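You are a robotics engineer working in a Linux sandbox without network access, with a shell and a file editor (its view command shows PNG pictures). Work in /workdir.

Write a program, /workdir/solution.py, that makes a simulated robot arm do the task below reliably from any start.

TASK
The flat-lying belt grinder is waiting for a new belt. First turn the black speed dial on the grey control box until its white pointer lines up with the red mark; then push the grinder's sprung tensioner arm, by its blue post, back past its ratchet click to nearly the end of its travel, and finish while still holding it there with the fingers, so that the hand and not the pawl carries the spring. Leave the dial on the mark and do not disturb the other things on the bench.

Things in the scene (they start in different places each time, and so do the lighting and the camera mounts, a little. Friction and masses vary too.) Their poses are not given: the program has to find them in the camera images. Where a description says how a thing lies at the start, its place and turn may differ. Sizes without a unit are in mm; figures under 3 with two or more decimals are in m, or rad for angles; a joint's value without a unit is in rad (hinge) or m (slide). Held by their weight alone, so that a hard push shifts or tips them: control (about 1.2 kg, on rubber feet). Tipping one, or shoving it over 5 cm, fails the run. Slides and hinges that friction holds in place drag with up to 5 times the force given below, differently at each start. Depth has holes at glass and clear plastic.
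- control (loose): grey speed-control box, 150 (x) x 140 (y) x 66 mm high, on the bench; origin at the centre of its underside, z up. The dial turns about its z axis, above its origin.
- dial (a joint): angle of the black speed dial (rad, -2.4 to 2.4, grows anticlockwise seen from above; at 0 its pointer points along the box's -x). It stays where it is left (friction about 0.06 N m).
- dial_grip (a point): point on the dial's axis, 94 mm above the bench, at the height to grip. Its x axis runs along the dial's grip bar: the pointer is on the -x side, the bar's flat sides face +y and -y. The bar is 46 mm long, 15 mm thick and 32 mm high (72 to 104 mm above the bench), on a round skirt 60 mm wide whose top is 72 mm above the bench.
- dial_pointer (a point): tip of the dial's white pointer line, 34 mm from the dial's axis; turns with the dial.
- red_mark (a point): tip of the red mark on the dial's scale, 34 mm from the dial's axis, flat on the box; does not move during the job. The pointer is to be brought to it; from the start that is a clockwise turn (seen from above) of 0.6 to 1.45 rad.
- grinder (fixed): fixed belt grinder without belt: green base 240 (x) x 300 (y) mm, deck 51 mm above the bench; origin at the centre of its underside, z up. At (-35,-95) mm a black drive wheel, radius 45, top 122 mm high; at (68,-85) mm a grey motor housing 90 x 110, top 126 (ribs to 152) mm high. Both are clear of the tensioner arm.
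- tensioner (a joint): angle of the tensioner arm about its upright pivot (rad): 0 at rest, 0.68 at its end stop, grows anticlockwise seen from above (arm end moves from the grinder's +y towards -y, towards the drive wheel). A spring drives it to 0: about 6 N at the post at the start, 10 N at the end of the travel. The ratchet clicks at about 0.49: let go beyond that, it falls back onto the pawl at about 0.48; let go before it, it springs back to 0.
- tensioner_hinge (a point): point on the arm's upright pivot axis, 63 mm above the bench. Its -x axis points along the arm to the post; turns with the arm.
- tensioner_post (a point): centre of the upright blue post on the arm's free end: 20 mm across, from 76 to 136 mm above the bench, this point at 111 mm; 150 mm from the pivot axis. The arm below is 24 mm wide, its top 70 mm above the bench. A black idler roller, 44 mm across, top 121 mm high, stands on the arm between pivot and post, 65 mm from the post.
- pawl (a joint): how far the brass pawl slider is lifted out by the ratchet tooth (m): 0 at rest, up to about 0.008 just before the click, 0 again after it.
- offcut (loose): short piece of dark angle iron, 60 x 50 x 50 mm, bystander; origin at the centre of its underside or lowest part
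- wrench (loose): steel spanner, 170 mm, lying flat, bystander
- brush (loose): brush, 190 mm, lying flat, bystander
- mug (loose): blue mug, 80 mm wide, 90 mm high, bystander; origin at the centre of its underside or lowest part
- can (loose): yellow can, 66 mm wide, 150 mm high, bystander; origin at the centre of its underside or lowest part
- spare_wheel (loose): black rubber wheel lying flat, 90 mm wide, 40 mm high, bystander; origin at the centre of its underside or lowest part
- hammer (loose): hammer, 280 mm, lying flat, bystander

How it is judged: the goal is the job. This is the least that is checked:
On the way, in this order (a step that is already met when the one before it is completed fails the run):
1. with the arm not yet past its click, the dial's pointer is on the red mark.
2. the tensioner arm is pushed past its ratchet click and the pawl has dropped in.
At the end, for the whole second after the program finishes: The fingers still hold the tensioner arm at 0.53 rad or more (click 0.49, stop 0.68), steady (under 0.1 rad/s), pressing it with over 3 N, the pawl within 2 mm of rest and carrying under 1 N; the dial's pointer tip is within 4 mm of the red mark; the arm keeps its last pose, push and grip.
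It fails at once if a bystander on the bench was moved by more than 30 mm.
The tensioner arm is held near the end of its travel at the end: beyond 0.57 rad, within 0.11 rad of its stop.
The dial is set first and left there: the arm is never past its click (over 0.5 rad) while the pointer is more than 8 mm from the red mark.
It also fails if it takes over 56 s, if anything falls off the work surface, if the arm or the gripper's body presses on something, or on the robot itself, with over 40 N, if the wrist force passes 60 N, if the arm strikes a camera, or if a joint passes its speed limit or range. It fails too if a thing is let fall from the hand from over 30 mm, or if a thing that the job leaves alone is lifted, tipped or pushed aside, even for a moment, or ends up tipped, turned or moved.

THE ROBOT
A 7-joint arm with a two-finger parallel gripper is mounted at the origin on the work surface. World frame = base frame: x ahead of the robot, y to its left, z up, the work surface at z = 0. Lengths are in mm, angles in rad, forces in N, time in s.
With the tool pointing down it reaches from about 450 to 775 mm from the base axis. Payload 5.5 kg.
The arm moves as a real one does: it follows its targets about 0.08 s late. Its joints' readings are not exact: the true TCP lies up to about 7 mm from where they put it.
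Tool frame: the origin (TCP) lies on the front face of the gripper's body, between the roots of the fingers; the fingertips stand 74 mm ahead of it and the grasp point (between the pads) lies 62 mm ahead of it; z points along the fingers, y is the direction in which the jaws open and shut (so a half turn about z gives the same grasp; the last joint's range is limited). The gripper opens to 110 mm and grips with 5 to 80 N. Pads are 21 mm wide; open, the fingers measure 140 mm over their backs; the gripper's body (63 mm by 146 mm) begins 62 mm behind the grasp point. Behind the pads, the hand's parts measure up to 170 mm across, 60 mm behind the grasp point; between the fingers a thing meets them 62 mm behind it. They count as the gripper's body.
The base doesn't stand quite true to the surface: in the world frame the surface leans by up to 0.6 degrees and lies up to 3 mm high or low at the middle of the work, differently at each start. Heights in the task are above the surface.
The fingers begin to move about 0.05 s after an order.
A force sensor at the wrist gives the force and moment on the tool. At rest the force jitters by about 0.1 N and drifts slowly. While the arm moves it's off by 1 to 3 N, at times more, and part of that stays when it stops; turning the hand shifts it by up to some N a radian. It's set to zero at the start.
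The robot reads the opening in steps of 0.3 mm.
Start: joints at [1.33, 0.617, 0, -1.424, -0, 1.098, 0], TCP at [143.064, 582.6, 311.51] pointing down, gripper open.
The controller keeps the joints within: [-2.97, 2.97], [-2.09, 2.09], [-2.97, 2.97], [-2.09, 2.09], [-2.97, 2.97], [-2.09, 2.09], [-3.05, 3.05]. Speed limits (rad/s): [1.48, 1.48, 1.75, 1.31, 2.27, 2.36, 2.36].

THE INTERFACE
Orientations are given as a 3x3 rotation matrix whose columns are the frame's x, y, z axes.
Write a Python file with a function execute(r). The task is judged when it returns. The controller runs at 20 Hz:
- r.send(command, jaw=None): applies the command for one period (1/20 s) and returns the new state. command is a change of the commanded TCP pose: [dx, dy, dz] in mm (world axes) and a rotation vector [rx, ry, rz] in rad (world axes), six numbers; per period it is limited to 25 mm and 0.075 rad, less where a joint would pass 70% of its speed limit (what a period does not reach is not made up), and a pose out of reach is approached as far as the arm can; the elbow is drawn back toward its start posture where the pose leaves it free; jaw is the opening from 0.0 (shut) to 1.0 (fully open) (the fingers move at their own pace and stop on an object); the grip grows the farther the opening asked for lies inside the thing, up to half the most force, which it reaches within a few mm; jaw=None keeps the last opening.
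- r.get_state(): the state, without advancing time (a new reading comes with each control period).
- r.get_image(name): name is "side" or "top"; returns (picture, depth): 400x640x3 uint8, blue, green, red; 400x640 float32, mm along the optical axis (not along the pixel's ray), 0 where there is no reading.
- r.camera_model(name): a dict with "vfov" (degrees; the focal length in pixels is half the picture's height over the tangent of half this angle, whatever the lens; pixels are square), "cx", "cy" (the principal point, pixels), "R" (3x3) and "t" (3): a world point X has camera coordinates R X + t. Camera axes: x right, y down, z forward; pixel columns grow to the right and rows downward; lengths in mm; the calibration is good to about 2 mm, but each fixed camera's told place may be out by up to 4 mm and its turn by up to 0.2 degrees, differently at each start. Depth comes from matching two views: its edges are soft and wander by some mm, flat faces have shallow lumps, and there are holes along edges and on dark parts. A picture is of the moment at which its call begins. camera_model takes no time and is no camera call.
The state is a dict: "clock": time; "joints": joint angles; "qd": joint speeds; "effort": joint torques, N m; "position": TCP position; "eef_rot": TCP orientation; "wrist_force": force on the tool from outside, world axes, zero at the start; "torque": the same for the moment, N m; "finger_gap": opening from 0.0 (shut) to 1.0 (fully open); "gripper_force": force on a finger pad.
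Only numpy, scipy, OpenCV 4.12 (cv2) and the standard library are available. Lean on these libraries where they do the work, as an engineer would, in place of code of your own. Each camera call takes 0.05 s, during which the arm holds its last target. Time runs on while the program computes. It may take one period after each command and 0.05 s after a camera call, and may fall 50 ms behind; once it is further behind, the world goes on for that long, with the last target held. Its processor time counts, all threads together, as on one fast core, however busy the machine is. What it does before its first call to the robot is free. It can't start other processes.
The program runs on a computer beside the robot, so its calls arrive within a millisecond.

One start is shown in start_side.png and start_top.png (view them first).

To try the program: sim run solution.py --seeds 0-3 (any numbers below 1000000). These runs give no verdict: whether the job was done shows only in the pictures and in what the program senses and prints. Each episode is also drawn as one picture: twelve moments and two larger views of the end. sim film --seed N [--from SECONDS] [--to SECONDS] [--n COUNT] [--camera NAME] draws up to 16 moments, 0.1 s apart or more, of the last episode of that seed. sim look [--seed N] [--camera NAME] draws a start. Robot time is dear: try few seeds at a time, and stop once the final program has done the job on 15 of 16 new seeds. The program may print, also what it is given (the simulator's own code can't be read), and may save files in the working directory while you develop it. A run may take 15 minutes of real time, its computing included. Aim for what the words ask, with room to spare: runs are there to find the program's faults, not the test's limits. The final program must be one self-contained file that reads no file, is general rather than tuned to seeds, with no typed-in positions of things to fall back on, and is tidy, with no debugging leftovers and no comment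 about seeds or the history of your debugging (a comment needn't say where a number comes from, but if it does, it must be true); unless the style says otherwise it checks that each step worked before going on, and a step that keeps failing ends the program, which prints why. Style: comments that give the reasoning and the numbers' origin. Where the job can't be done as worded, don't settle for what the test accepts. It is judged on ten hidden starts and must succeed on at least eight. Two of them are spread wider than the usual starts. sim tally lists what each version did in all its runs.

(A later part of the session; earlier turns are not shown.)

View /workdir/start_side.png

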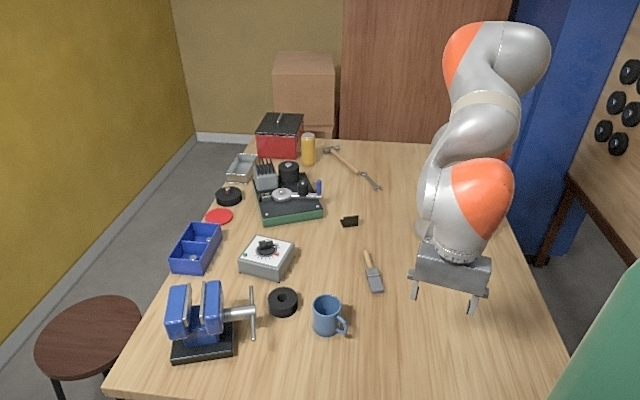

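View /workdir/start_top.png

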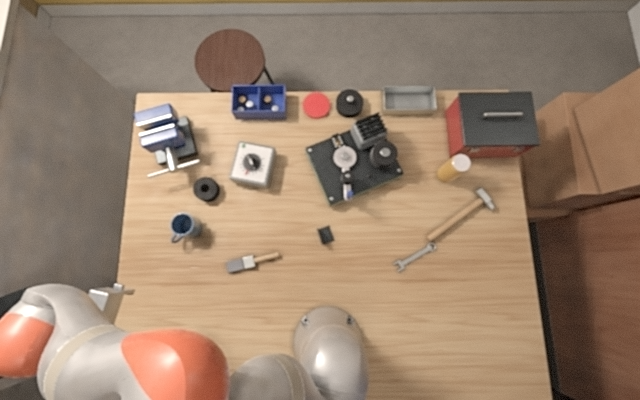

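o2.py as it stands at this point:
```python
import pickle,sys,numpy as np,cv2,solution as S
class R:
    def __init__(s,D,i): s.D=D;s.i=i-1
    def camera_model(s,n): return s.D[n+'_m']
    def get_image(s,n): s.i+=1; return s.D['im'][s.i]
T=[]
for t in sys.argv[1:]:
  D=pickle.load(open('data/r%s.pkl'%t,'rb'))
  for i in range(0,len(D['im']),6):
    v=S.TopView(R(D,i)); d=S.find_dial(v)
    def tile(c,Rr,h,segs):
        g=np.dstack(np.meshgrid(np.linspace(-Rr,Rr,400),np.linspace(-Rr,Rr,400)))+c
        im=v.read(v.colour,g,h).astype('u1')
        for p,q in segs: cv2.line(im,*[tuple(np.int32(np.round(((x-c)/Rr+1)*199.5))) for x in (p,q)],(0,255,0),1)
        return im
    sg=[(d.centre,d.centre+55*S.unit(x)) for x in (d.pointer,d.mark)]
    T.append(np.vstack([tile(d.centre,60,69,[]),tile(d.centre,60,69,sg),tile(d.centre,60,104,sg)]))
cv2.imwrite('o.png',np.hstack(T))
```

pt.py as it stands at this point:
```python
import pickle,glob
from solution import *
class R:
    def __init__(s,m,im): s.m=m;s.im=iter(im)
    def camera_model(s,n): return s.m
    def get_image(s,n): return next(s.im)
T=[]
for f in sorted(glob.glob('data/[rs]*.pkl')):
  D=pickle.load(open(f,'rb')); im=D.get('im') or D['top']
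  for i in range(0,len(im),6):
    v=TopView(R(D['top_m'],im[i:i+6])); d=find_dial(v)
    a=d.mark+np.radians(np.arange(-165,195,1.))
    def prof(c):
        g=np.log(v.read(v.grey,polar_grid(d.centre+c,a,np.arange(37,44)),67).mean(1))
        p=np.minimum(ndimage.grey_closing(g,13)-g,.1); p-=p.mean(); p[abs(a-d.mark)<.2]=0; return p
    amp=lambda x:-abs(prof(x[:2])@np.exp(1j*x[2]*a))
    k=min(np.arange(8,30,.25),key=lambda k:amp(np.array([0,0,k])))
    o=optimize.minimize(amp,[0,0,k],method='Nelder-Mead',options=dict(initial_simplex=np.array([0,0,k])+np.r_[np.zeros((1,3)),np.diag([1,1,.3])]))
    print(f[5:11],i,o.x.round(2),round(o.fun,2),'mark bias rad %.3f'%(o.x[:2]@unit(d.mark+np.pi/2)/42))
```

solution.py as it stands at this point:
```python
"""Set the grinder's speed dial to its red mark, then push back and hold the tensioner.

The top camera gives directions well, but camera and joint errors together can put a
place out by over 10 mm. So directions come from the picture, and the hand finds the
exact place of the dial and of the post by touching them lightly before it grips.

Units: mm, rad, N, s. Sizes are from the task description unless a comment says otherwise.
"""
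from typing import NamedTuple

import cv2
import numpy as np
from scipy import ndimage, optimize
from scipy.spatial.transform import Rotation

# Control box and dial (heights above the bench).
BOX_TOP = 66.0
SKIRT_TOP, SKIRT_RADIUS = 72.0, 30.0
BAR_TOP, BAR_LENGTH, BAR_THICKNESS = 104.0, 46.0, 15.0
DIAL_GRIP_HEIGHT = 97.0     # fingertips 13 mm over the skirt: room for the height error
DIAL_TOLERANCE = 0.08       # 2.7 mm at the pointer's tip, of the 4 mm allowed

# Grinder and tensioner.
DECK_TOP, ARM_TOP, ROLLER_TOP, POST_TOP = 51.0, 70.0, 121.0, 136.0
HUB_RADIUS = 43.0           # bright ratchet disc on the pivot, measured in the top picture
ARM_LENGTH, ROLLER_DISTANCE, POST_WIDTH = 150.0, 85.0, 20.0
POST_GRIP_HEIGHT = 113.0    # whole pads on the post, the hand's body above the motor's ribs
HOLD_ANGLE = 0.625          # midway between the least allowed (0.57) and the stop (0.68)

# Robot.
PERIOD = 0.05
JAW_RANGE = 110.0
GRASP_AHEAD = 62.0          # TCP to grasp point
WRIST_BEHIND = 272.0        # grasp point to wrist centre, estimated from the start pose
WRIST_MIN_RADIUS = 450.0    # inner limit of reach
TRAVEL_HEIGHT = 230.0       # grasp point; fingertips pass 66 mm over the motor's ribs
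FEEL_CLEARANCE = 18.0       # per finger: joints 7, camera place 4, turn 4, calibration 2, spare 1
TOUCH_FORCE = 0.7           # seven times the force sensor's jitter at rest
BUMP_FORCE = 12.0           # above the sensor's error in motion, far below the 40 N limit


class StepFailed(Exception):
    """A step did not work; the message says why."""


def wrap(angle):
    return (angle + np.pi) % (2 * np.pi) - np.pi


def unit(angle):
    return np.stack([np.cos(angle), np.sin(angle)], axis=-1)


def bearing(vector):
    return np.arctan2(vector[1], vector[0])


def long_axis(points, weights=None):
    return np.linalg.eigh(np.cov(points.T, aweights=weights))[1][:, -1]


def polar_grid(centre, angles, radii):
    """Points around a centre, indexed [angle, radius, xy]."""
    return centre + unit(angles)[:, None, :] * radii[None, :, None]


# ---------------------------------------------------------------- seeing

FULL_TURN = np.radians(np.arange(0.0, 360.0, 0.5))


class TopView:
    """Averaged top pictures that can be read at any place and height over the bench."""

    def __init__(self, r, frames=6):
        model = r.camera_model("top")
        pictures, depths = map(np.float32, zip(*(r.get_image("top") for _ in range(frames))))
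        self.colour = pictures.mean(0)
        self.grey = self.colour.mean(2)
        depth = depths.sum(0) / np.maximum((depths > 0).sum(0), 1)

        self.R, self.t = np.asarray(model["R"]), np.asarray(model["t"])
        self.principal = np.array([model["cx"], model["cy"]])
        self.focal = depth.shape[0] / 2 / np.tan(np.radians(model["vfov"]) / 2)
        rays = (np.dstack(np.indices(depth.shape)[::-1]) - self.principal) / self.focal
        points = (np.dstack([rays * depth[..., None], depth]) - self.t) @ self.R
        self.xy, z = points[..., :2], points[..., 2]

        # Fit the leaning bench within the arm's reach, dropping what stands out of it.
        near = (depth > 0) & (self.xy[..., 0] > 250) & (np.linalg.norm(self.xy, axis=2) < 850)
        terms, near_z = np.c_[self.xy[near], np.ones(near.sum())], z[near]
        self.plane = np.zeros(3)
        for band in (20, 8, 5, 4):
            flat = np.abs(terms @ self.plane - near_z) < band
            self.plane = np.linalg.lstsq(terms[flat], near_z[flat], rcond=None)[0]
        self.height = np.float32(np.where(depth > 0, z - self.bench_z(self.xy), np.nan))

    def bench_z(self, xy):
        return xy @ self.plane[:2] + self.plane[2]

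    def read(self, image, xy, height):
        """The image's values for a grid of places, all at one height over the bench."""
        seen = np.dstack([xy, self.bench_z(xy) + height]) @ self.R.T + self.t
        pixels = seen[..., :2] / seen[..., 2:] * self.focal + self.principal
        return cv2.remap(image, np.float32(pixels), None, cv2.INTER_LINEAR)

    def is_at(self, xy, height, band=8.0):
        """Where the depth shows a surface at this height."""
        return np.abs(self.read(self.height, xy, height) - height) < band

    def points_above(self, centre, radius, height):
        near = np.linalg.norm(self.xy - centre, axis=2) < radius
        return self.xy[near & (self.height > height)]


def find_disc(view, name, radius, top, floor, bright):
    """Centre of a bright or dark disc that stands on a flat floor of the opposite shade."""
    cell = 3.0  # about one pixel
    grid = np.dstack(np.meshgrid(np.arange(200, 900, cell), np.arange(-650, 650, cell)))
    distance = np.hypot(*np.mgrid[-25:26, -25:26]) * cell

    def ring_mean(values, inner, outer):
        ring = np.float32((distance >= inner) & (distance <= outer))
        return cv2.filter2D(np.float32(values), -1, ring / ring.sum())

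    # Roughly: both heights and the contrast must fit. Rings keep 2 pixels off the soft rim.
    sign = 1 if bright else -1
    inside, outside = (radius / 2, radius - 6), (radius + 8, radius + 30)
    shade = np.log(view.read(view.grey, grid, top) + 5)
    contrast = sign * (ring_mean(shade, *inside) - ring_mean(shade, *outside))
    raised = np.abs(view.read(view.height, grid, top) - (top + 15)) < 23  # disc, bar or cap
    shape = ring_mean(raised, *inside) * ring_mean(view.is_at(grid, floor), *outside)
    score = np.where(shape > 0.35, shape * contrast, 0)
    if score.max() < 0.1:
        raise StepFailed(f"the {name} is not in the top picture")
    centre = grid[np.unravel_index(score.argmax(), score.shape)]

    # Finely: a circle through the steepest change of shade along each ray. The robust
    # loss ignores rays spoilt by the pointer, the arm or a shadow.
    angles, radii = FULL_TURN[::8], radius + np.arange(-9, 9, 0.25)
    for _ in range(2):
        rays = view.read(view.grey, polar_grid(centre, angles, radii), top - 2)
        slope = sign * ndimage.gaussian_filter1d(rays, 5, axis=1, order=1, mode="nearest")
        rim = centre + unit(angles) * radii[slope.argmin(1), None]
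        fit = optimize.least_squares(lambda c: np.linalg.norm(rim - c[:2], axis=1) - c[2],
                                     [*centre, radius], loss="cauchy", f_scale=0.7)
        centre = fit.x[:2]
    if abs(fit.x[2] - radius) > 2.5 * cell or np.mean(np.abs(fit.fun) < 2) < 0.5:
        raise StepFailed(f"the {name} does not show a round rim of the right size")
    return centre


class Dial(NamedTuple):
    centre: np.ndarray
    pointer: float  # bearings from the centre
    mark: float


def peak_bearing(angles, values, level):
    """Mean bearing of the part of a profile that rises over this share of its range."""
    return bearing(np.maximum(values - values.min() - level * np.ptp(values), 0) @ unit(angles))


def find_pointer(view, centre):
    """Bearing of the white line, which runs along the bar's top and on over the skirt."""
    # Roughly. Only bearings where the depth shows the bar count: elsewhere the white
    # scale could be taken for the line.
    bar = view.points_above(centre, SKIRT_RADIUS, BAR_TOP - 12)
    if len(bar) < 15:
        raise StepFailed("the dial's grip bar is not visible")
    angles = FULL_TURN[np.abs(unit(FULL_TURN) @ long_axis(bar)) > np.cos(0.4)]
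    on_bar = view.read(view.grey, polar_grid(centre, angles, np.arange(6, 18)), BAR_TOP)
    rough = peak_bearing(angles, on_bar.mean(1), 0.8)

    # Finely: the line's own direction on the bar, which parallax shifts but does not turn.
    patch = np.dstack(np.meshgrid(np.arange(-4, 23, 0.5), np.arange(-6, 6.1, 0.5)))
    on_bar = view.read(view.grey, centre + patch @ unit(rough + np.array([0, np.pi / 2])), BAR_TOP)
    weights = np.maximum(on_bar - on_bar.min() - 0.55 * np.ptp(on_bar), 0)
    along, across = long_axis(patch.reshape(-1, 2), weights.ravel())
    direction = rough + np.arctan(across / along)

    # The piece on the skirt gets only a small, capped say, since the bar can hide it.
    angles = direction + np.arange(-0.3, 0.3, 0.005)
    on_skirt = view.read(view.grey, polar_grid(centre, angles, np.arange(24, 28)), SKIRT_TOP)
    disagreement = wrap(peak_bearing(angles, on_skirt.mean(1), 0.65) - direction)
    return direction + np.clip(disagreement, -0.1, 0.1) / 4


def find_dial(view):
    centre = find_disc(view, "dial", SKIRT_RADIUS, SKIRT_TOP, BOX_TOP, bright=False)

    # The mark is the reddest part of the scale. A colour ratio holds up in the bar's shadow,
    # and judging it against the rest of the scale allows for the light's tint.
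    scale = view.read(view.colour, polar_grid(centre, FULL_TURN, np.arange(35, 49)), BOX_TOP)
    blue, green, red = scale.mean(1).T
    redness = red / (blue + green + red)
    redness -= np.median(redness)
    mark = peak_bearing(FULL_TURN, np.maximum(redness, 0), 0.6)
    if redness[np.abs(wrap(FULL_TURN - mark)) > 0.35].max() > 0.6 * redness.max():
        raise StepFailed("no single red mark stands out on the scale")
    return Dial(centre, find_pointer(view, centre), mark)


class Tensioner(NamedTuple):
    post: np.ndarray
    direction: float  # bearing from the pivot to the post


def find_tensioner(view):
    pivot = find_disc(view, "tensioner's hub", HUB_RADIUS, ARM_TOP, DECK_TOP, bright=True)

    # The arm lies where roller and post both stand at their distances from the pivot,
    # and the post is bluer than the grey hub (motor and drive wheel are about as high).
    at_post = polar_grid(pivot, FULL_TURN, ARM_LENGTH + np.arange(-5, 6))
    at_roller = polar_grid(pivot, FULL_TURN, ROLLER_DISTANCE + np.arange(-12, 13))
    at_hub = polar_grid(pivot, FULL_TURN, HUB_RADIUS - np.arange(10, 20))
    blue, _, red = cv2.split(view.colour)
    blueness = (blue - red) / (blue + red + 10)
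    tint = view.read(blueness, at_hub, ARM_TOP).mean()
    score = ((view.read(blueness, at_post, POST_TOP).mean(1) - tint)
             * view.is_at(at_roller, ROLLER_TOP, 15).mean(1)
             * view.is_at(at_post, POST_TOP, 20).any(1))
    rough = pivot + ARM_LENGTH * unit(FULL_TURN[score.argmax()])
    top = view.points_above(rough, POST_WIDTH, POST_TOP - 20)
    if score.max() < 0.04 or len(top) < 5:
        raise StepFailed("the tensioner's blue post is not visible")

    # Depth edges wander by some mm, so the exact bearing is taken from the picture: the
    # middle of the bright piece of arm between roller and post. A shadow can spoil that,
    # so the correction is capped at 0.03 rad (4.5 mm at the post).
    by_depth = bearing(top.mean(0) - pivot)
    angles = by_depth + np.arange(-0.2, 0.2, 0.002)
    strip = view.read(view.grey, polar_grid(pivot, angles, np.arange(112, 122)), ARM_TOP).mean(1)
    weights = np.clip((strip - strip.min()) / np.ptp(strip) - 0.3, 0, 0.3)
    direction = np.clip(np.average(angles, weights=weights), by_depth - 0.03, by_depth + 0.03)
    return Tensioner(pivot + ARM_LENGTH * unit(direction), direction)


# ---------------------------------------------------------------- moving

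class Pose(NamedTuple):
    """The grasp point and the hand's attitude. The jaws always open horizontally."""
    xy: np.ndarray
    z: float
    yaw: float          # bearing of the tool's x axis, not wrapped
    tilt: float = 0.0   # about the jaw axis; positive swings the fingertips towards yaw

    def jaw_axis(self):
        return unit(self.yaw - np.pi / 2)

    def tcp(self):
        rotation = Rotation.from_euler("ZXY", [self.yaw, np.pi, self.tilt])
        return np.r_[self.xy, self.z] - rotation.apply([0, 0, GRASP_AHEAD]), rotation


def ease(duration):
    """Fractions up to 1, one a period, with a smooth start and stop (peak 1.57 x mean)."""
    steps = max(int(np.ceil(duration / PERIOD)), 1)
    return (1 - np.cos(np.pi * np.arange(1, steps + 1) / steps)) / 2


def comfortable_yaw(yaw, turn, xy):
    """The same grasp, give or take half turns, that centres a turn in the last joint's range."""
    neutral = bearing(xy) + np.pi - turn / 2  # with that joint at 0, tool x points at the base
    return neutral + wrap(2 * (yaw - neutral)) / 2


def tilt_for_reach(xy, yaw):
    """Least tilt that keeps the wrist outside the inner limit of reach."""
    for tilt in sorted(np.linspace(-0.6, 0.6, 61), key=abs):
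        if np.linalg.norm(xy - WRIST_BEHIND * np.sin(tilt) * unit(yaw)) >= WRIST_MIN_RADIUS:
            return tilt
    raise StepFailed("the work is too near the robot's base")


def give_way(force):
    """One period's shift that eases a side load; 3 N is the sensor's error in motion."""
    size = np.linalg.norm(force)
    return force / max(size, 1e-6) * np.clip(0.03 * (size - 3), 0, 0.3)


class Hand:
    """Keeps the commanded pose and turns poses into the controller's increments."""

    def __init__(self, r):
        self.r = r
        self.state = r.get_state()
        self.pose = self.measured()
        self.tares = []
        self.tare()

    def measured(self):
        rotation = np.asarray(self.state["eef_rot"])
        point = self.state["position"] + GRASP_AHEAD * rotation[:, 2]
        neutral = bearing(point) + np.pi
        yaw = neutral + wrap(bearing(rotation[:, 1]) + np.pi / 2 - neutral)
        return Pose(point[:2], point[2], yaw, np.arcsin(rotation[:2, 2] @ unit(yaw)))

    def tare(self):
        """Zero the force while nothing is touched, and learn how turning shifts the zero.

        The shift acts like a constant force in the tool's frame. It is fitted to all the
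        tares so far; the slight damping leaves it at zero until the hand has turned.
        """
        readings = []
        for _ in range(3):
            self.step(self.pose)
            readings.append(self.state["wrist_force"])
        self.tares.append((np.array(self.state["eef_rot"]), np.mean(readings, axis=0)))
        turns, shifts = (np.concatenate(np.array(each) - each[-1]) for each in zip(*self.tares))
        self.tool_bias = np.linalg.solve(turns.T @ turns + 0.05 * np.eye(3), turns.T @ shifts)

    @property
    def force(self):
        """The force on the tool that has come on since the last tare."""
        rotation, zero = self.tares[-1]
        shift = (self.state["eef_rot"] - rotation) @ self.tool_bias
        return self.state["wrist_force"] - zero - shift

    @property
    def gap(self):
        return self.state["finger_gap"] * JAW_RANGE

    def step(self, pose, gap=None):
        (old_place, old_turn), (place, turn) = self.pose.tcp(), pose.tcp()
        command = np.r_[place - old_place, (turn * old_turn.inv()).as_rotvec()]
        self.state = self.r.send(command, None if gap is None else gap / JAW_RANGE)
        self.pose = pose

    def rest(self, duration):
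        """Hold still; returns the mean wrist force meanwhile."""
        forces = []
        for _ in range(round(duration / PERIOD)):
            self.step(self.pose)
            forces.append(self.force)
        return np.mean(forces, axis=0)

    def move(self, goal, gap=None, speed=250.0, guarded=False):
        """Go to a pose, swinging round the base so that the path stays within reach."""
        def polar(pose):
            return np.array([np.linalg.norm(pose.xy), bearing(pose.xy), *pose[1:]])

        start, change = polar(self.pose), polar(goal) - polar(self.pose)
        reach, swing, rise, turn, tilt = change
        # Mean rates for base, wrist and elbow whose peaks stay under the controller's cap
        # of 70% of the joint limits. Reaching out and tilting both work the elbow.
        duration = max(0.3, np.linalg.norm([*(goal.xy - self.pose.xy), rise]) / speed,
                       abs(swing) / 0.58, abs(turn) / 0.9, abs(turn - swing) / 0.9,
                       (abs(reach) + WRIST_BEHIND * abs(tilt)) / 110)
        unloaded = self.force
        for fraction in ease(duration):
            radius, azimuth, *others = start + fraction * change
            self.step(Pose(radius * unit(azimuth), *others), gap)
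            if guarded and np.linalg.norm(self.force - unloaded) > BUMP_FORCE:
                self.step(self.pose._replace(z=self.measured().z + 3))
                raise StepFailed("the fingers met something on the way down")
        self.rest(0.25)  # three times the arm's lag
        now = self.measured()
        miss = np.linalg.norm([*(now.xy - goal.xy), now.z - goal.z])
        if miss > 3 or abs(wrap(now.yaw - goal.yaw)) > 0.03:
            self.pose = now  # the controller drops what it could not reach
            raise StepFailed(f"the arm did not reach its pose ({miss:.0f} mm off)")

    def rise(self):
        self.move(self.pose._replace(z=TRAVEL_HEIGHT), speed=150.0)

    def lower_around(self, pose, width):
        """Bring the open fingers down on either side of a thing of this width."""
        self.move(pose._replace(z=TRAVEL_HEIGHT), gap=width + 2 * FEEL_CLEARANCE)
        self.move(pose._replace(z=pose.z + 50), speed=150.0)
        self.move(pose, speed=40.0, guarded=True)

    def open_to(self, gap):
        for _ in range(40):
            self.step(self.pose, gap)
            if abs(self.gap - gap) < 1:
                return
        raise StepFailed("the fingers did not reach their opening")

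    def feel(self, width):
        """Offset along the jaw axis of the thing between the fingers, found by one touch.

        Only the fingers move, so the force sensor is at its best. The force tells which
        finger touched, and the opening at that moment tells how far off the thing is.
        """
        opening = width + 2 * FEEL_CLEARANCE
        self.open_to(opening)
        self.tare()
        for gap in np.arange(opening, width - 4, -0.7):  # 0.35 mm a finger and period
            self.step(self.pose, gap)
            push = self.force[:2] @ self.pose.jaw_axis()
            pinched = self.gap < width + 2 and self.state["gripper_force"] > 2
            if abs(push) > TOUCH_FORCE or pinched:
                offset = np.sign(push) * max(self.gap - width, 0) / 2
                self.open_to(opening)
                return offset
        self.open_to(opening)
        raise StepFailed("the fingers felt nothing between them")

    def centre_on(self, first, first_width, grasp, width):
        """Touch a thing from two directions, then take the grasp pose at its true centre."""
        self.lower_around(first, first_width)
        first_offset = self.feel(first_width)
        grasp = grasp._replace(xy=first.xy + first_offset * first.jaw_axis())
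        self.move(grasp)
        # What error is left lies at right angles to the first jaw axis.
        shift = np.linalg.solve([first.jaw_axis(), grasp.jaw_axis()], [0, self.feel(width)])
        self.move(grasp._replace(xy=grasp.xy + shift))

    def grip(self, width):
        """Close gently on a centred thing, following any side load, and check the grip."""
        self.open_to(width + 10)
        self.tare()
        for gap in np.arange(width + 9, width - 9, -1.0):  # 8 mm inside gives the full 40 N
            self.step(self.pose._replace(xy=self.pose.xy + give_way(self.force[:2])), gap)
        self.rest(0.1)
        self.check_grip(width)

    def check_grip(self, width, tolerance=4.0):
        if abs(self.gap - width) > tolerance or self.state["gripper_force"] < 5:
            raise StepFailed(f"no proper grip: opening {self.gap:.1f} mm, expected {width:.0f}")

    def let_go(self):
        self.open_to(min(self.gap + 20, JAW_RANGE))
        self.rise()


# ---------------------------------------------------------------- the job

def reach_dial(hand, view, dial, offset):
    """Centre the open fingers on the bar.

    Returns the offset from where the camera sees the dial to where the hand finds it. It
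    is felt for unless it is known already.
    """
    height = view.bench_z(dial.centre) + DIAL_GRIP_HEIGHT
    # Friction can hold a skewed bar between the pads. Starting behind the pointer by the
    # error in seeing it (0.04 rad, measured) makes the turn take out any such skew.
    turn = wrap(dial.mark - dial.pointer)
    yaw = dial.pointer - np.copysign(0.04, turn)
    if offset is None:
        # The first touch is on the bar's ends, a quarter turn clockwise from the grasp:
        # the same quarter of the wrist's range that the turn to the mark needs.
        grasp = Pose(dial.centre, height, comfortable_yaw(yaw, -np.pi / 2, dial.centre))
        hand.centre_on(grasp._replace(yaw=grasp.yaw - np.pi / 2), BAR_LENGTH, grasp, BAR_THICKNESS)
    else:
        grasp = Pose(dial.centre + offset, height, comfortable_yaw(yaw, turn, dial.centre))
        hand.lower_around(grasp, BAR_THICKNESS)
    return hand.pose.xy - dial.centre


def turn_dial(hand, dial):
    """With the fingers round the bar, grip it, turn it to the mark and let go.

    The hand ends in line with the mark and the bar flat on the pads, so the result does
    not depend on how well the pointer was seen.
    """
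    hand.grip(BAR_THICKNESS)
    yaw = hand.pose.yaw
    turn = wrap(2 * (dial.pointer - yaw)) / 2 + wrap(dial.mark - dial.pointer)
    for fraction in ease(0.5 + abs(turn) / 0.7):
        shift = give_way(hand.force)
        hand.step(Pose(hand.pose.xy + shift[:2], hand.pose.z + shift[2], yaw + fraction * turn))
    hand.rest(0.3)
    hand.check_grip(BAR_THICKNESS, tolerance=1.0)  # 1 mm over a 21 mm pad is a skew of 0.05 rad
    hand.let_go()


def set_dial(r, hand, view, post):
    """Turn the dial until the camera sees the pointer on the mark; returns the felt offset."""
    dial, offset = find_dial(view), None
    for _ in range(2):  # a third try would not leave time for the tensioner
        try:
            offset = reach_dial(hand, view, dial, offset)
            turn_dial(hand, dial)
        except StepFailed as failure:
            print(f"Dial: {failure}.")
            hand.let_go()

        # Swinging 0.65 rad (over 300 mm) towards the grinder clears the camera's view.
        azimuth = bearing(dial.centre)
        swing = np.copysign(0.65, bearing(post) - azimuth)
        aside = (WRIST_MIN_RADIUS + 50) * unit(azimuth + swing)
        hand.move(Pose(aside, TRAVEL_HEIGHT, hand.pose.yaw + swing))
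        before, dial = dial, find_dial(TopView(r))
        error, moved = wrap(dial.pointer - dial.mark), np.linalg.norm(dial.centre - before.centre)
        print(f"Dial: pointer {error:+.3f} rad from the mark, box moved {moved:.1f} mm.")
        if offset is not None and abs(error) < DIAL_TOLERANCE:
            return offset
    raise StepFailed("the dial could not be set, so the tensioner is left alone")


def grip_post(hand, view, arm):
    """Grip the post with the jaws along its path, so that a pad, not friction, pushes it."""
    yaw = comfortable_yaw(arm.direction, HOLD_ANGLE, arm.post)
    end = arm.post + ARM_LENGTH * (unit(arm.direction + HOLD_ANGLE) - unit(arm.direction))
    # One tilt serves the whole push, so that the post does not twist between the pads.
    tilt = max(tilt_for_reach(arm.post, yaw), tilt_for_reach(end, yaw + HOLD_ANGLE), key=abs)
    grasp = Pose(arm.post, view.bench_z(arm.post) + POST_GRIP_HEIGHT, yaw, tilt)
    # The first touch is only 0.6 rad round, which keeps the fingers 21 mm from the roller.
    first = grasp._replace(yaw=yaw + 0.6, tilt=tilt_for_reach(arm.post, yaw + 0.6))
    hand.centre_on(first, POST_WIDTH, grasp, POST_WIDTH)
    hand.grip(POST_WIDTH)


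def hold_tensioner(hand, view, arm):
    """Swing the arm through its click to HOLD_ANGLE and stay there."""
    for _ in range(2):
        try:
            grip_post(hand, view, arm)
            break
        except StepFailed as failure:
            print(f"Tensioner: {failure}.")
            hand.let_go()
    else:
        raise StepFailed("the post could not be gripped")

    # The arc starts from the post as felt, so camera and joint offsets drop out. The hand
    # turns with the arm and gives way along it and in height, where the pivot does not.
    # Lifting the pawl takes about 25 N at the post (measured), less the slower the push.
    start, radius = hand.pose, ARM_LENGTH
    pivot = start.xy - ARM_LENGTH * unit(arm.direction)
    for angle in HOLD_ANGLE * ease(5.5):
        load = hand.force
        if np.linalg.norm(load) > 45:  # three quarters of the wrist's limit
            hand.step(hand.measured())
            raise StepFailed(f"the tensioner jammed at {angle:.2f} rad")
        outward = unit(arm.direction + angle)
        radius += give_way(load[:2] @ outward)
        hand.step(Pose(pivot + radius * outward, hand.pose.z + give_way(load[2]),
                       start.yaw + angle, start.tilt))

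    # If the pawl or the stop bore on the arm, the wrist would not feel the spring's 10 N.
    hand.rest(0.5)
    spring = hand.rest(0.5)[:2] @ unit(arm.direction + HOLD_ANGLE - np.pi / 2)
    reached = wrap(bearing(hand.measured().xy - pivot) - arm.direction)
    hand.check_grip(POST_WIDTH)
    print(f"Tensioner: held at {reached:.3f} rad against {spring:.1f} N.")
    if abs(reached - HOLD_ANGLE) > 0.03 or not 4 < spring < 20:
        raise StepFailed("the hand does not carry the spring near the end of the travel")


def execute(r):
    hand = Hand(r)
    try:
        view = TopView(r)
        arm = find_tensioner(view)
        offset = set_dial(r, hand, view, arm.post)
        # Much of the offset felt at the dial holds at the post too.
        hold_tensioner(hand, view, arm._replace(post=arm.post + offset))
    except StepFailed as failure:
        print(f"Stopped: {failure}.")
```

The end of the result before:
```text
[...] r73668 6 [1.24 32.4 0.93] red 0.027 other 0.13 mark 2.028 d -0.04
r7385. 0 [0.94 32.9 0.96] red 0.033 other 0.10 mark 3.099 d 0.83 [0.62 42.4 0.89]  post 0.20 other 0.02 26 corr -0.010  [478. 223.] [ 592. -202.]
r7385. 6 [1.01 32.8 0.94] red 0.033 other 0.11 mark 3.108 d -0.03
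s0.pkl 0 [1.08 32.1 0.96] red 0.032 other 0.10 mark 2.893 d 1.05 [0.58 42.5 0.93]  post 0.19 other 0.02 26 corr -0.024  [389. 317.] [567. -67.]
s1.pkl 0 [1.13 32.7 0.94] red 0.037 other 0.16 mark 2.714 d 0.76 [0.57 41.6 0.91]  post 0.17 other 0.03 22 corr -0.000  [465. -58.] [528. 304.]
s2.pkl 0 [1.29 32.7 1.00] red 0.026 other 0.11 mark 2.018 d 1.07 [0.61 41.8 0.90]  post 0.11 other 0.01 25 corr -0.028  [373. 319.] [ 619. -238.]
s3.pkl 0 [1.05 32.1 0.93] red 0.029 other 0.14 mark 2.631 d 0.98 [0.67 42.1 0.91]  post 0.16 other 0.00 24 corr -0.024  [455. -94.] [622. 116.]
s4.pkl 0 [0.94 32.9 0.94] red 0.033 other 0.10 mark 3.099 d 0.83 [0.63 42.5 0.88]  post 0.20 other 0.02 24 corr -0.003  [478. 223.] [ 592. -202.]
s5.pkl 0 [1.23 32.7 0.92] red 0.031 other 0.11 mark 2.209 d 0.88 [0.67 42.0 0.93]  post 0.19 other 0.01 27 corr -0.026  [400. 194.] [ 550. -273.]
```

```bash
cd /workdir; python3 - <<'E'
s=open('solution.py').read()
def rep(a,b):
    global s
    assert s.count(a)==1,a
    s=s.replace(a,b)
rep("    if score.max() < 0.04 or len(top) < 5:","    if score.max() < 0.02 or not 5 < len(top) < 60:  # the post's top covers about 25 pixels")
rep("    mark = peak_bearing(FULL_TURN, np.maximum(redness, 0), 0.6)","""    # At a shadow's edge the ratio leans to the dark side; some weight on brightness evens it.
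    mark = peak_bearing(FULL_TURN, np.maximum(redness, 0) * np.sqrt(red), 0.6)""")
open('solution.py','w').write(s)
import pickle,glob,os
exec(s)
class R:
    def __init__(s,m,im): s.m=m;s.im=iter(im)
    def camera_model(s,n): return s.m
    def get_image(s,n): return next(s.im)
for f in sorted(glob.glob('data/[cs]*.pkl'),key=os.path.getmtime)+['data/r51367.pkl']:
    D=pickle.load(open(f,'rb')); v=TopView(R(D['top_m'],D.get('im') or D['top'])); d=find_dial(v); a=find_tensioner(v)
    p=v.points_above(d.centre,600,138)
    print(f,d.centre.round(),a.post.round(),round(d.mark,3),'tall at',np.linalg.norm(p-d.centre,axis=1).min().round())
E
```

```text
data/s2.pkl [ 619. -238.] [373. 319.] 2.017 tall at 180.0
data/s3.pkl [622. 116.] [455. -94.] 2.628 tall at 270.0
data/s0.pkl [567. -67.] [389. 317.] 2.892 tall at 194.0
data/s1.pkl [528. 304.] [465. -58.] 2.712 tall at 264.0
data/s5.pkl [ 550. -273.] [400. 194.] 2.207 tall at 137.0
data/s4.pkl [ 592. -202.] [478. 223.] 3.099 tall at 188.0
data/c52817.pkl [499. 209.] [ 429. -137.] 2.948 tall at 328.0
data/c16104.pkl [ 595. -346.] [434. 307.] 2.36 tall at 113.0
data/c53478.pkl [636. 173.] [ 498. -106.] 2.783 tall at 332.0
data/c31071.pkl [542.  79.] [ 413. -248.] 2.292 tall at 394.0
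data/c10473.pkl [654. 295.] [ 438. -108.] -3.134 tall at 209.0
data/c46480.pkl [ 574. -109.] [381. 235.] 2.245 tall at 149.0
data/c38189.pkl [ 625. -211.] [390. 217.] 2.884 tall at 177.0
data/c48233.pkl [680. 226.] [524.   2.] 2.486 tall at 277.0
data/c12187.pkl [ 660. -165.] [398. 230.] 2.294 tall at 240.0
data/c33234.pkl [704.  77.] [ 493. -161.] 2.859 tall at 364.0
data/c35813.pkl [608.  88.] [ 439. -194.] 2.74 tall at 383.0
data/c49460.pkl [ 477. -191.] [409. 327.] -3.124 tall at 238.0
data/c46618.pkl [ 634. -264.] [534. 232.] 2.878 tall at 196.0
data/c35618.pkl [ 538. -314.] [502. 227.] 2.839 tall at 141.0
data/c40168.pkl [ 622. -203.] [504. 208.] 3.029 tall at 195.0
data/c9415.pkl [622. 261.] [450. -98.] 2.59 tall at 249.0
data/c39746.pkl [ 478. -198.] [432. 176.] -3.037 tall at 239.0
data/c55978.pkl [ 639. -255.] [536. 237.] 2.875 tall at 190.0
data/c14374.pkl [618. 243.] [446. -19.] 2.739 tall at 268.0
data/c46755.pkl [493. 252.] [ 412. -101.] 2.952 tall at 320.0
data/r51367.pkl [ 550. -213.] [377. 240.] 3.061 tall at 212.0
```

```bash
cd /workdir; sed -i "/At a shadow's edge the ratio/d; s/ \* np.sqrt(red), 0.6)/, 0.6)/" solution.py; sim run solution.py --seeds 400-407 | tee f1.txt
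```

```text
seed 400: ran (41.32 s, 0.12 s of it while the program computed)
  peaks (forces smoothed over 0.04 s; joint_speed as a share of its limit): {'wrist_N': 24.63, 'joint_speed': 0.53}
  printed:
    Dial: pointer +0.005 rad from the mark, box moved 0.4 mm.
    Tensioner: held at 0.622 rad against 7.7 N.
seed 401: ran (41.63 s, 0.12 s of it while the program computed)
  peaks (forces smoothed over 0.04 s; joint_speed as a share of its limit): {'wrist_N': 25.7, 'joint_speed': 0.55}
  printed:
    Dial: pointer +0.033 rad from the mark, box moved 0.3 mm.
    Tensioner: held at 0.621 rad against 10.0 N.
seed 402: ran (40.46 s, 0.11 s of it while the program computed)
  peaks (forces smoothed over 0.04 s; joint_speed as a share of its limit): {'wrist_N': 23.48, 'joint_speed': 0.51}
  printed:
    Dial: pointer +0.008 rad from the mark, box moved 0.4 mm.
    Tensioner: held at 0.621 rad against 8.9 N.
seed 403: ran (43.08 s, 0.13 s of it while the program computed)
  peaks (forces smoothed over 0.04 s; joint_speed as a share of its limit): {'wrist_N': 23.82, 'joint_speed': 0.54}
  printed:
    Dial: pointer +0.054 rad from the mark, box moved 0.5 mm.
    Tensioner: held at 0.620 rad against 8.9 N.
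seed 404: ran (42.01 s, 0.16 s of it while the program computed)
  peaks (forces smoothed over 0.04 s; joint_speed as a share of its limit): {'wrist_N': 26.76, 'joint_speed': 0.53}
  printed:
    Dial: pointer -0.016 rad from the mark, box moved 0.2 mm.
    Tensioner: held at 0.621 rad against 10.2 N.
seed 405: ran (41.21 s, 0.11 s of it while the program computed)
  peaks (forces smoothed over 0.04 s; joint_speed as a share of its limit): {'wrist_N': 24.85, 'joint_speed': 0.54}
  printed:
    Dial: pointer -0.036 rad from the mark, box moved 0.6 mm.
    Tensioner: held at 0.620 rad against 10.5 N.
seed 406: ran (42.17 s, 0.12 s of it while the program computed)
  peaks (forces smoothed over 0.04 s; joint_speed as a share of its limit): {'wrist_N': 25.2, 'joint_speed': 0.5}
  printed:
    Dial: pointer -0.071 rad from the mark, box moved 0.5 mm.
    Tensioner: held at 0.621 rad against 8.8 N.
seed 407: ran (42.24 s, 0.09 s of it while the program computed)
  peaks (forces smoothed over 0.04 s; joint_speed as a share of its limit): {'wrist_N': 25.26, 'joint_speed': 0.52}
  printed:
    Dial: pointer -0.009 rad from the mark, box moved 0.5 mm.
    Tensioner: held at 0.621 rad against 9.5 N.
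seed 400 drawn, picture: /workdir/pics/film_59_400.png
seed 401 drawn, picture: /workdir/pics/film_59_401.png
seed 402 drawn, picture: /workdir/pics/film_59_402.png
seed 403 drawn, picture: /workdir/pics/film_59_403.png
seed 404 drawn, picture: /workdir/pics/film_59_404.png
seed 405 drawn, picture: /workdir/pics/film_59_405.png
seed 406 drawn, picture: /workdir/pics/film_59_406.png
seed 407 drawn, picture: /workdir/pics/film_59_407.png
8 run
```

```bash
cd /workdir; sed 's/^        hold_tensioner(hand, view, arm._replace.*//' solution.py | cat - tail.py > dev.py; sim run dev.py --seeds 406 | tee out.txt; t=$(grep -o 'tag [0-9]*' out.txt | cut -d' ' -f2); python3 o2.py $t; python3 pt.py | grep r${t:0:5}
```

View /workdir/o.png

View /workdir/pics/film_59_403.png

```text
seed 406: ran (24.42 s, 0.12 s of it while the program computed)
  peaks (forces smoothed over 0.04 s; joint_speed as a share of its limit): {'wrist_N': 8.19, 'joint_speed': 0.5}
  printed:
      arm [446.2 303.1] 2.997
      dial [ 554.8 -256.9] -2.14 -3.125
      t 9.7 feel 46: -2.8 tilt 0.00 [ 555. -257.]
      t 14.4 feel 15: -5.3 tilt 0.00 [ 553. -259.]
      grip at [ 557.9 -262. ]
      t 16.3 gap 15.6 grip 38.1 [-2.5  1.7  1.9]
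      t 18.6 gap 14.9 grip 39.8 [-0.1  1.8 -0.3]
      dial [ 554.8 -256.4] -3.165 -3.094
    Dial: pointer -0.071 rad from the mark, box moved 0.5 mm.
      end 22.1 tag 40026
seed 406 drawn, picture: /workdir/pics/film_60_406.png
1 run
r40026 0 [-0.07  0.33 10.36] -1.14 mark bias rad -0.008
r40026 6 [ 0.39 -0.35 20.76] -1.24 mark bias rad 0.009
```

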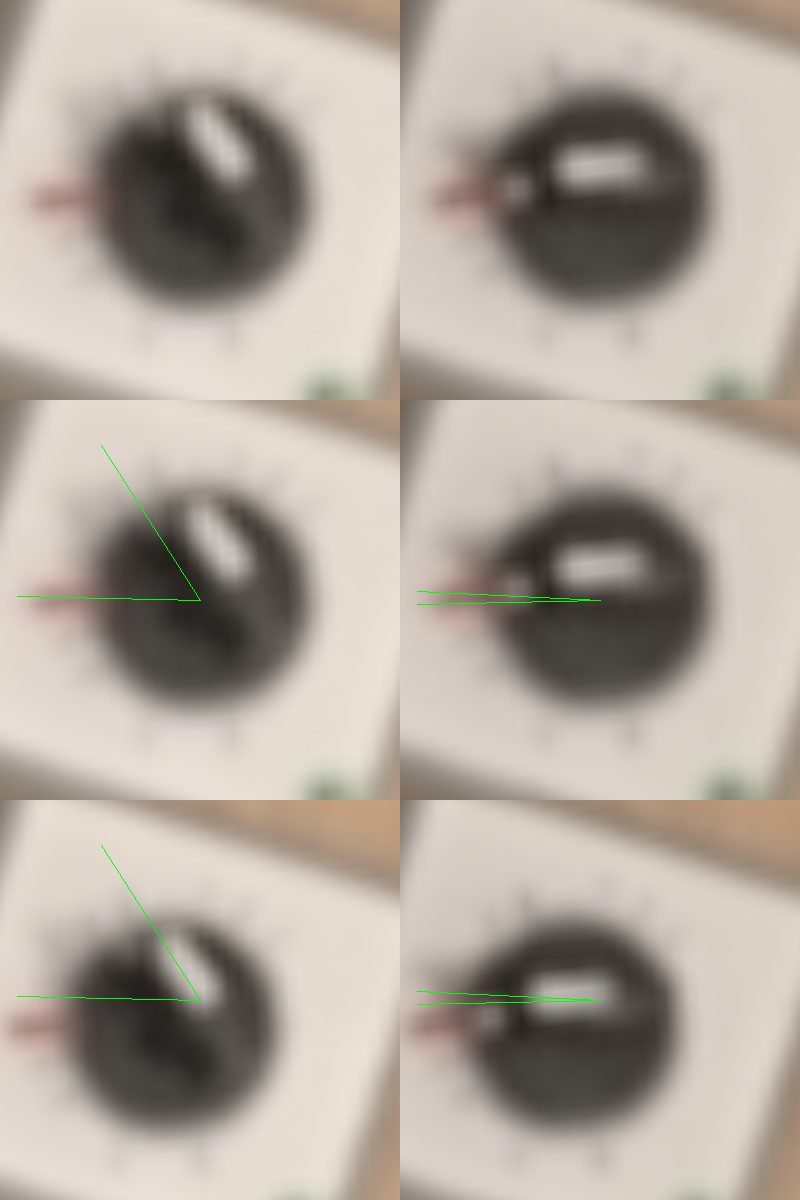

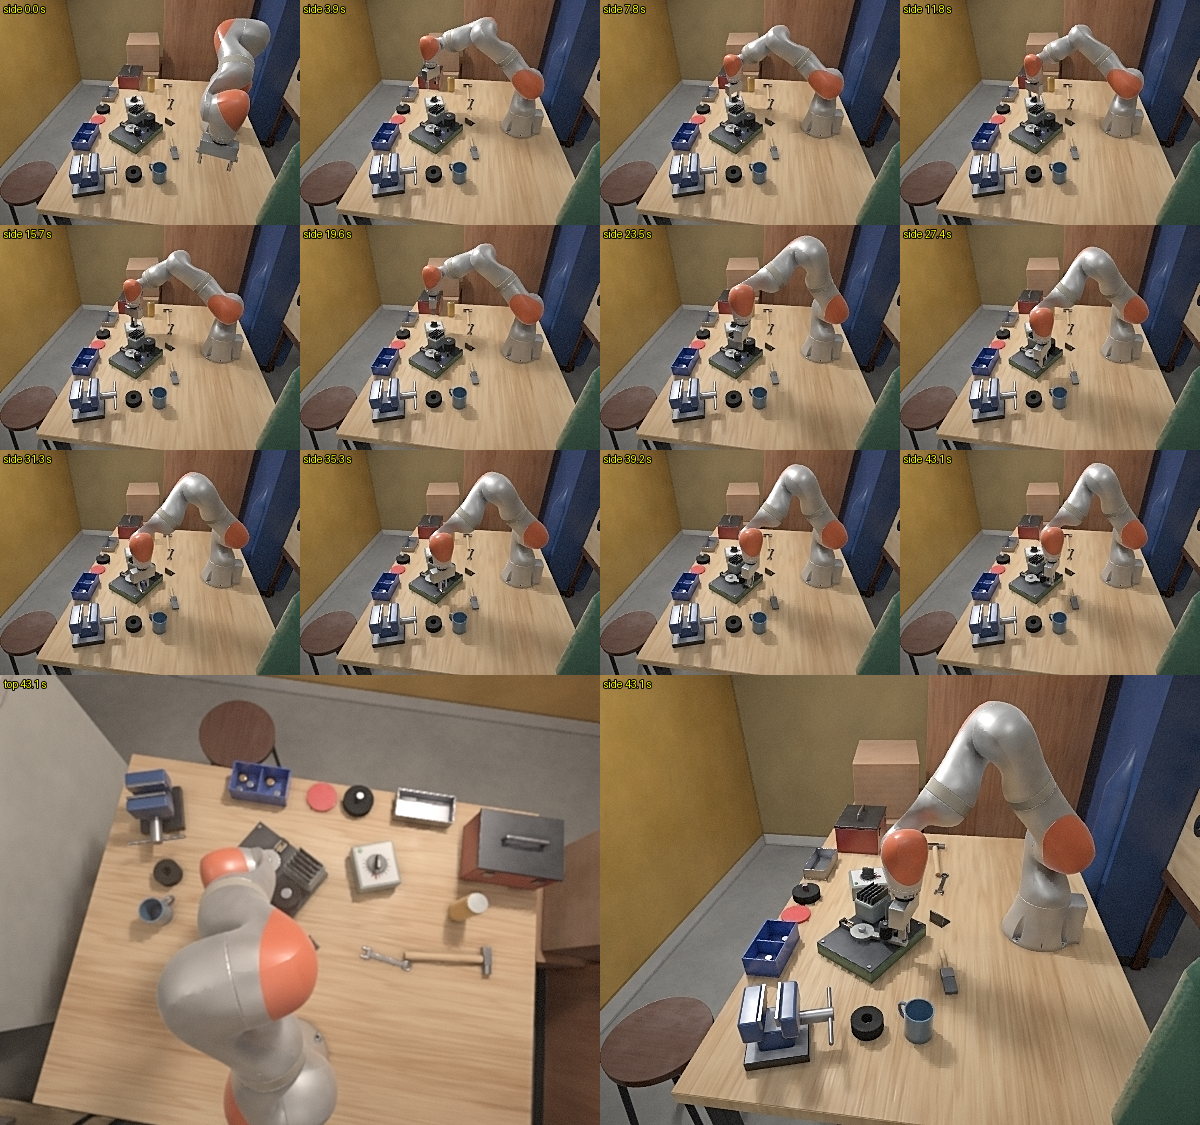

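```bash
cd /workdir; sim run solution.py --seeds 408-415 | tee f2.txt; sim tally | tail -30; python3 - <<'E'
import cv2,re,numpy as np
fs=re.findall(r'/workdir/pics/\S+png',open('f1.txt').read()+open('f2.txt').read())
T=[np.hstack([i[40:225,50:250],i[490:675,950:1150]]) for i in map(cv2.imread,fs)]
cv2.imwrite('o.png',cv2.resize(np.vstack([np.hstack(T[k:k+4]) for k in range(0,16,4)]),None,fx=1.25,fy=1.25,interpolation=2))
E
```

View /workdir/o.png

```text
seed 408: ran (41.14 s, 0.14 s of it while the program computed)
  peaks (forces smoothed over 0.04 s; joint_speed as a share of its limit): {'wrist_N': 25.16, 'joint_speed': 0.56}
  printed:
    Dial: pointer -0.035 rad from the mark, box moved 0.3 mm.
    Tensioner: held at 0.621 rad against 9.7 N.
seed 409: ran (42.12 s, 0.12 s of it while the program computed)
  peaks (forces smoothed over 0.04 s; joint_speed as a share of its limit): {'wrist_N': 24.95, 'joint_speed': 0.53}
  printed:
    Dial: pointer -0.019 rad from the mark, box moved 0.6 mm.
    Tensioner: held at 0.622 rad against 8.7 N.
seed 410: ran (41.48 s, 0.12 s of it while the program computed)
  peaks (forces smoothed over 0.04 s; joint_speed as a share of its limit): {'wrist_N': 24.44, 'joint_speed': 0.54}
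  printed:
    Dial: pointer +0.025 rad from the mark, box moved 1.3 mm.
    Tensioner: held at 0.623 rad against 8.3 N.
seed 411: ran (41.54 s, 0.19 s of it while the program computed)
  peaks (forces smoothed over 0.04 s; joint_speed as a share of its limit): {'wrist_N': 25.11, 'joint_speed': 0.54}
  printed:
    Dial: pointer -0.019 rad from the mark, box moved 0.4 mm.
    Tensioner: held at 0.621 rad against 9.8 N.
seed 412: ran (40.55 s, 0.15 s of it while the program computed)
  peaks (forces smoothed over 0.04 s; joint_speed as a share of its limit): {'wrist_N': 26.38, 'joint_speed': 0.54}
  printed:
    Dial: pointer +0.020 rad from the mark, box moved 0.7 mm.
    Tensioner: held at 0.621 rad against 10.0 N.
seed 413: ran (42.13 s, 0.07 s of it while the program computed)
  peaks (forces smoothed over 0.04 s; joint_speed as a share of its limit): {'wrist_N': 25.97, 'joint_speed': 0.53}
  printed:
    Dial: pointer -0.027 rad from the mark, box moved 0.3 mm.
    Tensioner: held at 0.620 rad against 9.5 N.
seed 414: ran (42.25 s, 0.1 s of it while the program computed)
  peaks (forces smoothed over 0.04 s; joint_speed as a share of its limit): {'wrist_N': 25.25, 'joint_speed': 0.54}
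  printed:
    Dial: pointer -0.029 rad from the mark, box moved 0.5 mm.
    Tensioner: held at 0.621 rad against 9.3 N.
seed 415: ran (41.92 s, 0.17 s of it while the program computed)
  peaks (forces smoothed over 0.04 s; joint_speed as a share of its limit): {'wrist_N': 24.94, 'joint_speed': 0.52}
  printed:
    Dial: pointer -0.010 rad from the mark, box moved 0.1 mm.
    Tensioner: held at 0.621 rad against 9.1 N.
seed 408 drawn, picture: /workdir/pics/film_68_408.png
seed 409 drawn, picture: /workdir/pics/film_68_409.png
seed 410 drawn, picture: /workdir/pics/film_68_410.png
seed 411 drawn, picture: /workdir/pics/film_68_411.png
seed 412 drawn, picture: /workdir/pics/film_68_412.png
seed 413 drawn, picture: /workdir/pics/film_68_413.png
seed 414 drawn, picture: /workdir/pics/film_68_414.png
seed 415 drawn, picture: /workdir/pics/film_68_415.png
8 run
version 1, cap.py: 6 runs, on seeds 0-5; peak wrist force 0 N, highest fall 0 mm, largest shift of a thing to be left alone 0 mm
version 2, dev.py: 2 runs, on seeds 1-2; peak wrist force 26 N, highest fall 0 mm, largest shift of a thing to be left alone 0 mm
version 3, dev.py: 3 runs, on seeds 2-4; peak wrist force 28 N, highest fall 0 mm, largest shift of a thing to be left alone 0 mm
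version 4, ex.py: 1 runs, on seeds 4; peak wrist force 24 N, highest fall 0 mm, largest shift of a thing to be left alone 0 mm
version 5, solution.py: 6 runs, on seeds 100-105; peak wrist force 26 N, highest fall 0 mm, largest shift of a thing to be left alone 0 mm
version 6, dev.py: 1 runs, on seeds 102; peak wrist force 26 N, highest fall 0 mm, largest shift of a thing to be left alone 0 mm
version 7, solution.py: 9 runs, on seeds 102,200-207; peak wrist force 26 N, highest fall 0 mm, largest shift of a thing to be left alone 0 mm
version 8, dev.py: 2 runs, on seeds 204-205; peak wrist force 7 N, highest fall 0 mm, largest shift of a thing to be left alone 0 mm
version 9, dev.py: 1 runs, on seeds 205; peak wrist force 7 N, highest fall 0 mm, largest shift of a thing to be left alone 0 mm
version 10, cap.py: 20 runs, on seeds 300-319; peak wrist force 0 N, highest fall 0 mm, largest shift of a thing to be left alone 0 mm
version 11, solution.py as it stands: 16 runs, on seeds 400-415; peak wrist force 27 N, highest fall 0 mm, largest shift of a thing to be left alone 0 mm
version 12, dev.py: 1 runs, on seeds 406; peak wrist force 8 N, highest fall 0 mm, largest shift of a thing to be left alone 0 mm
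```

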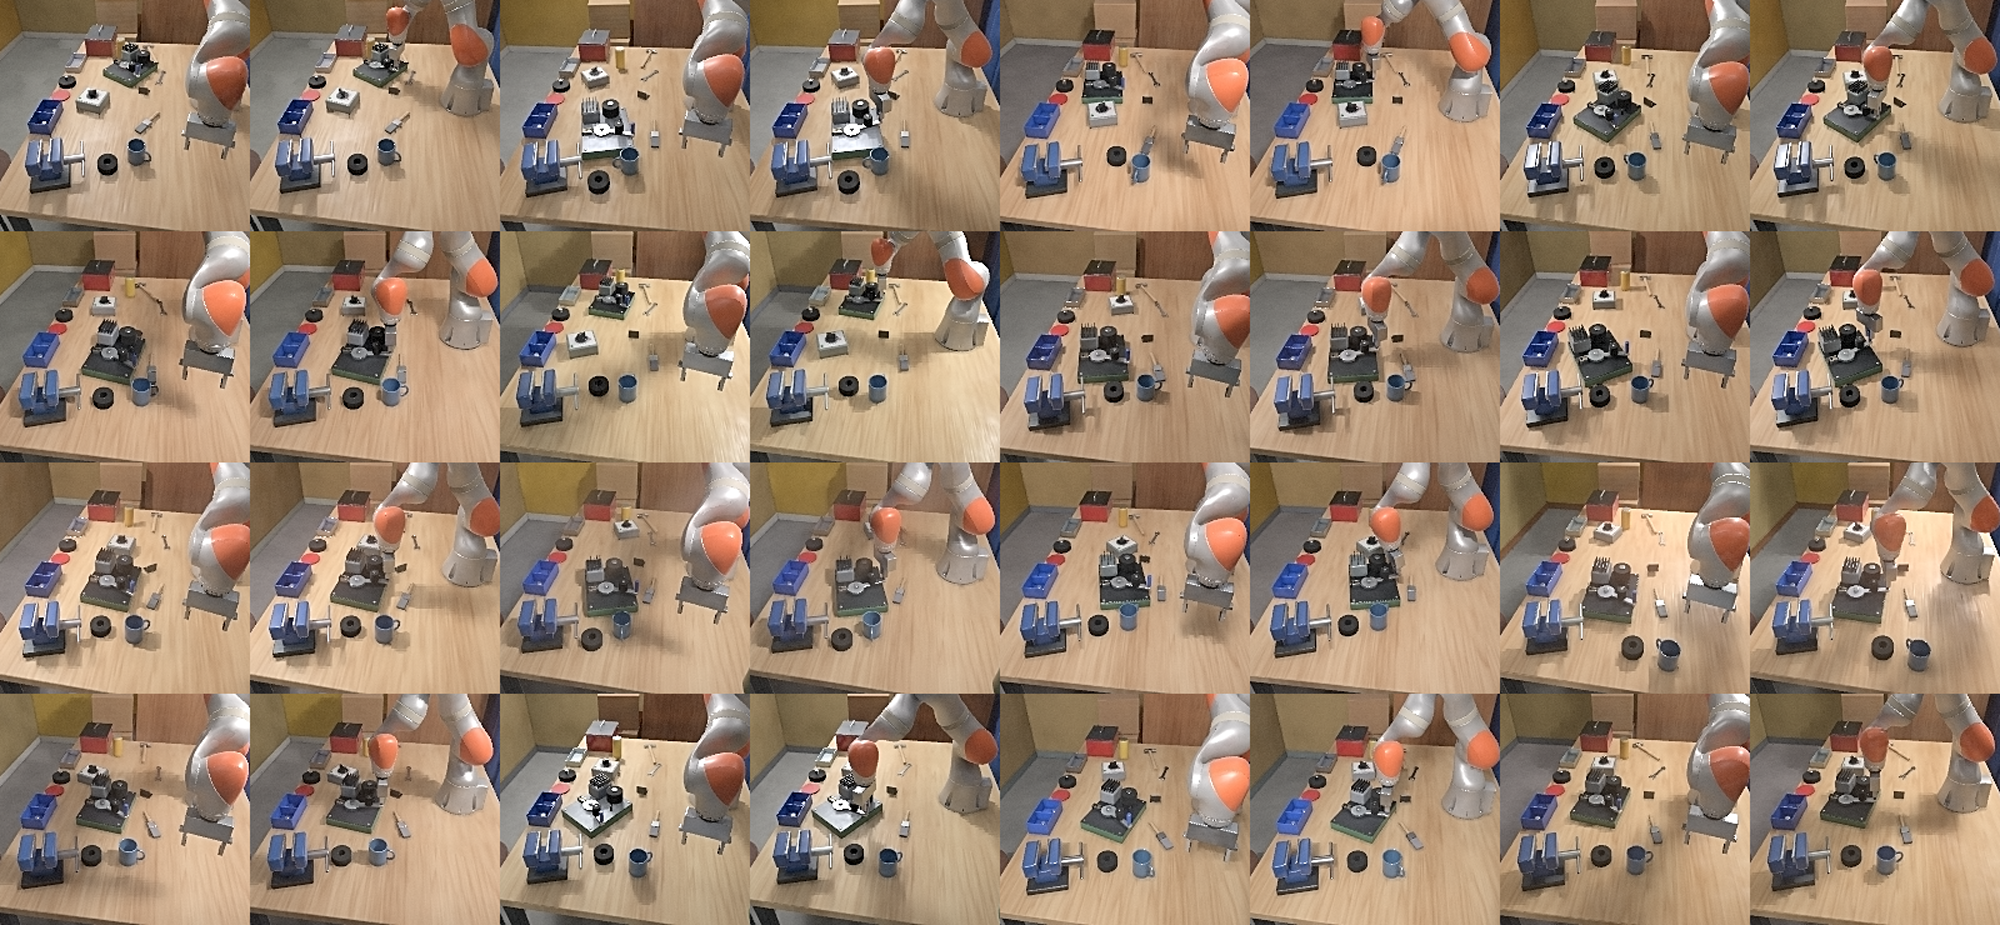

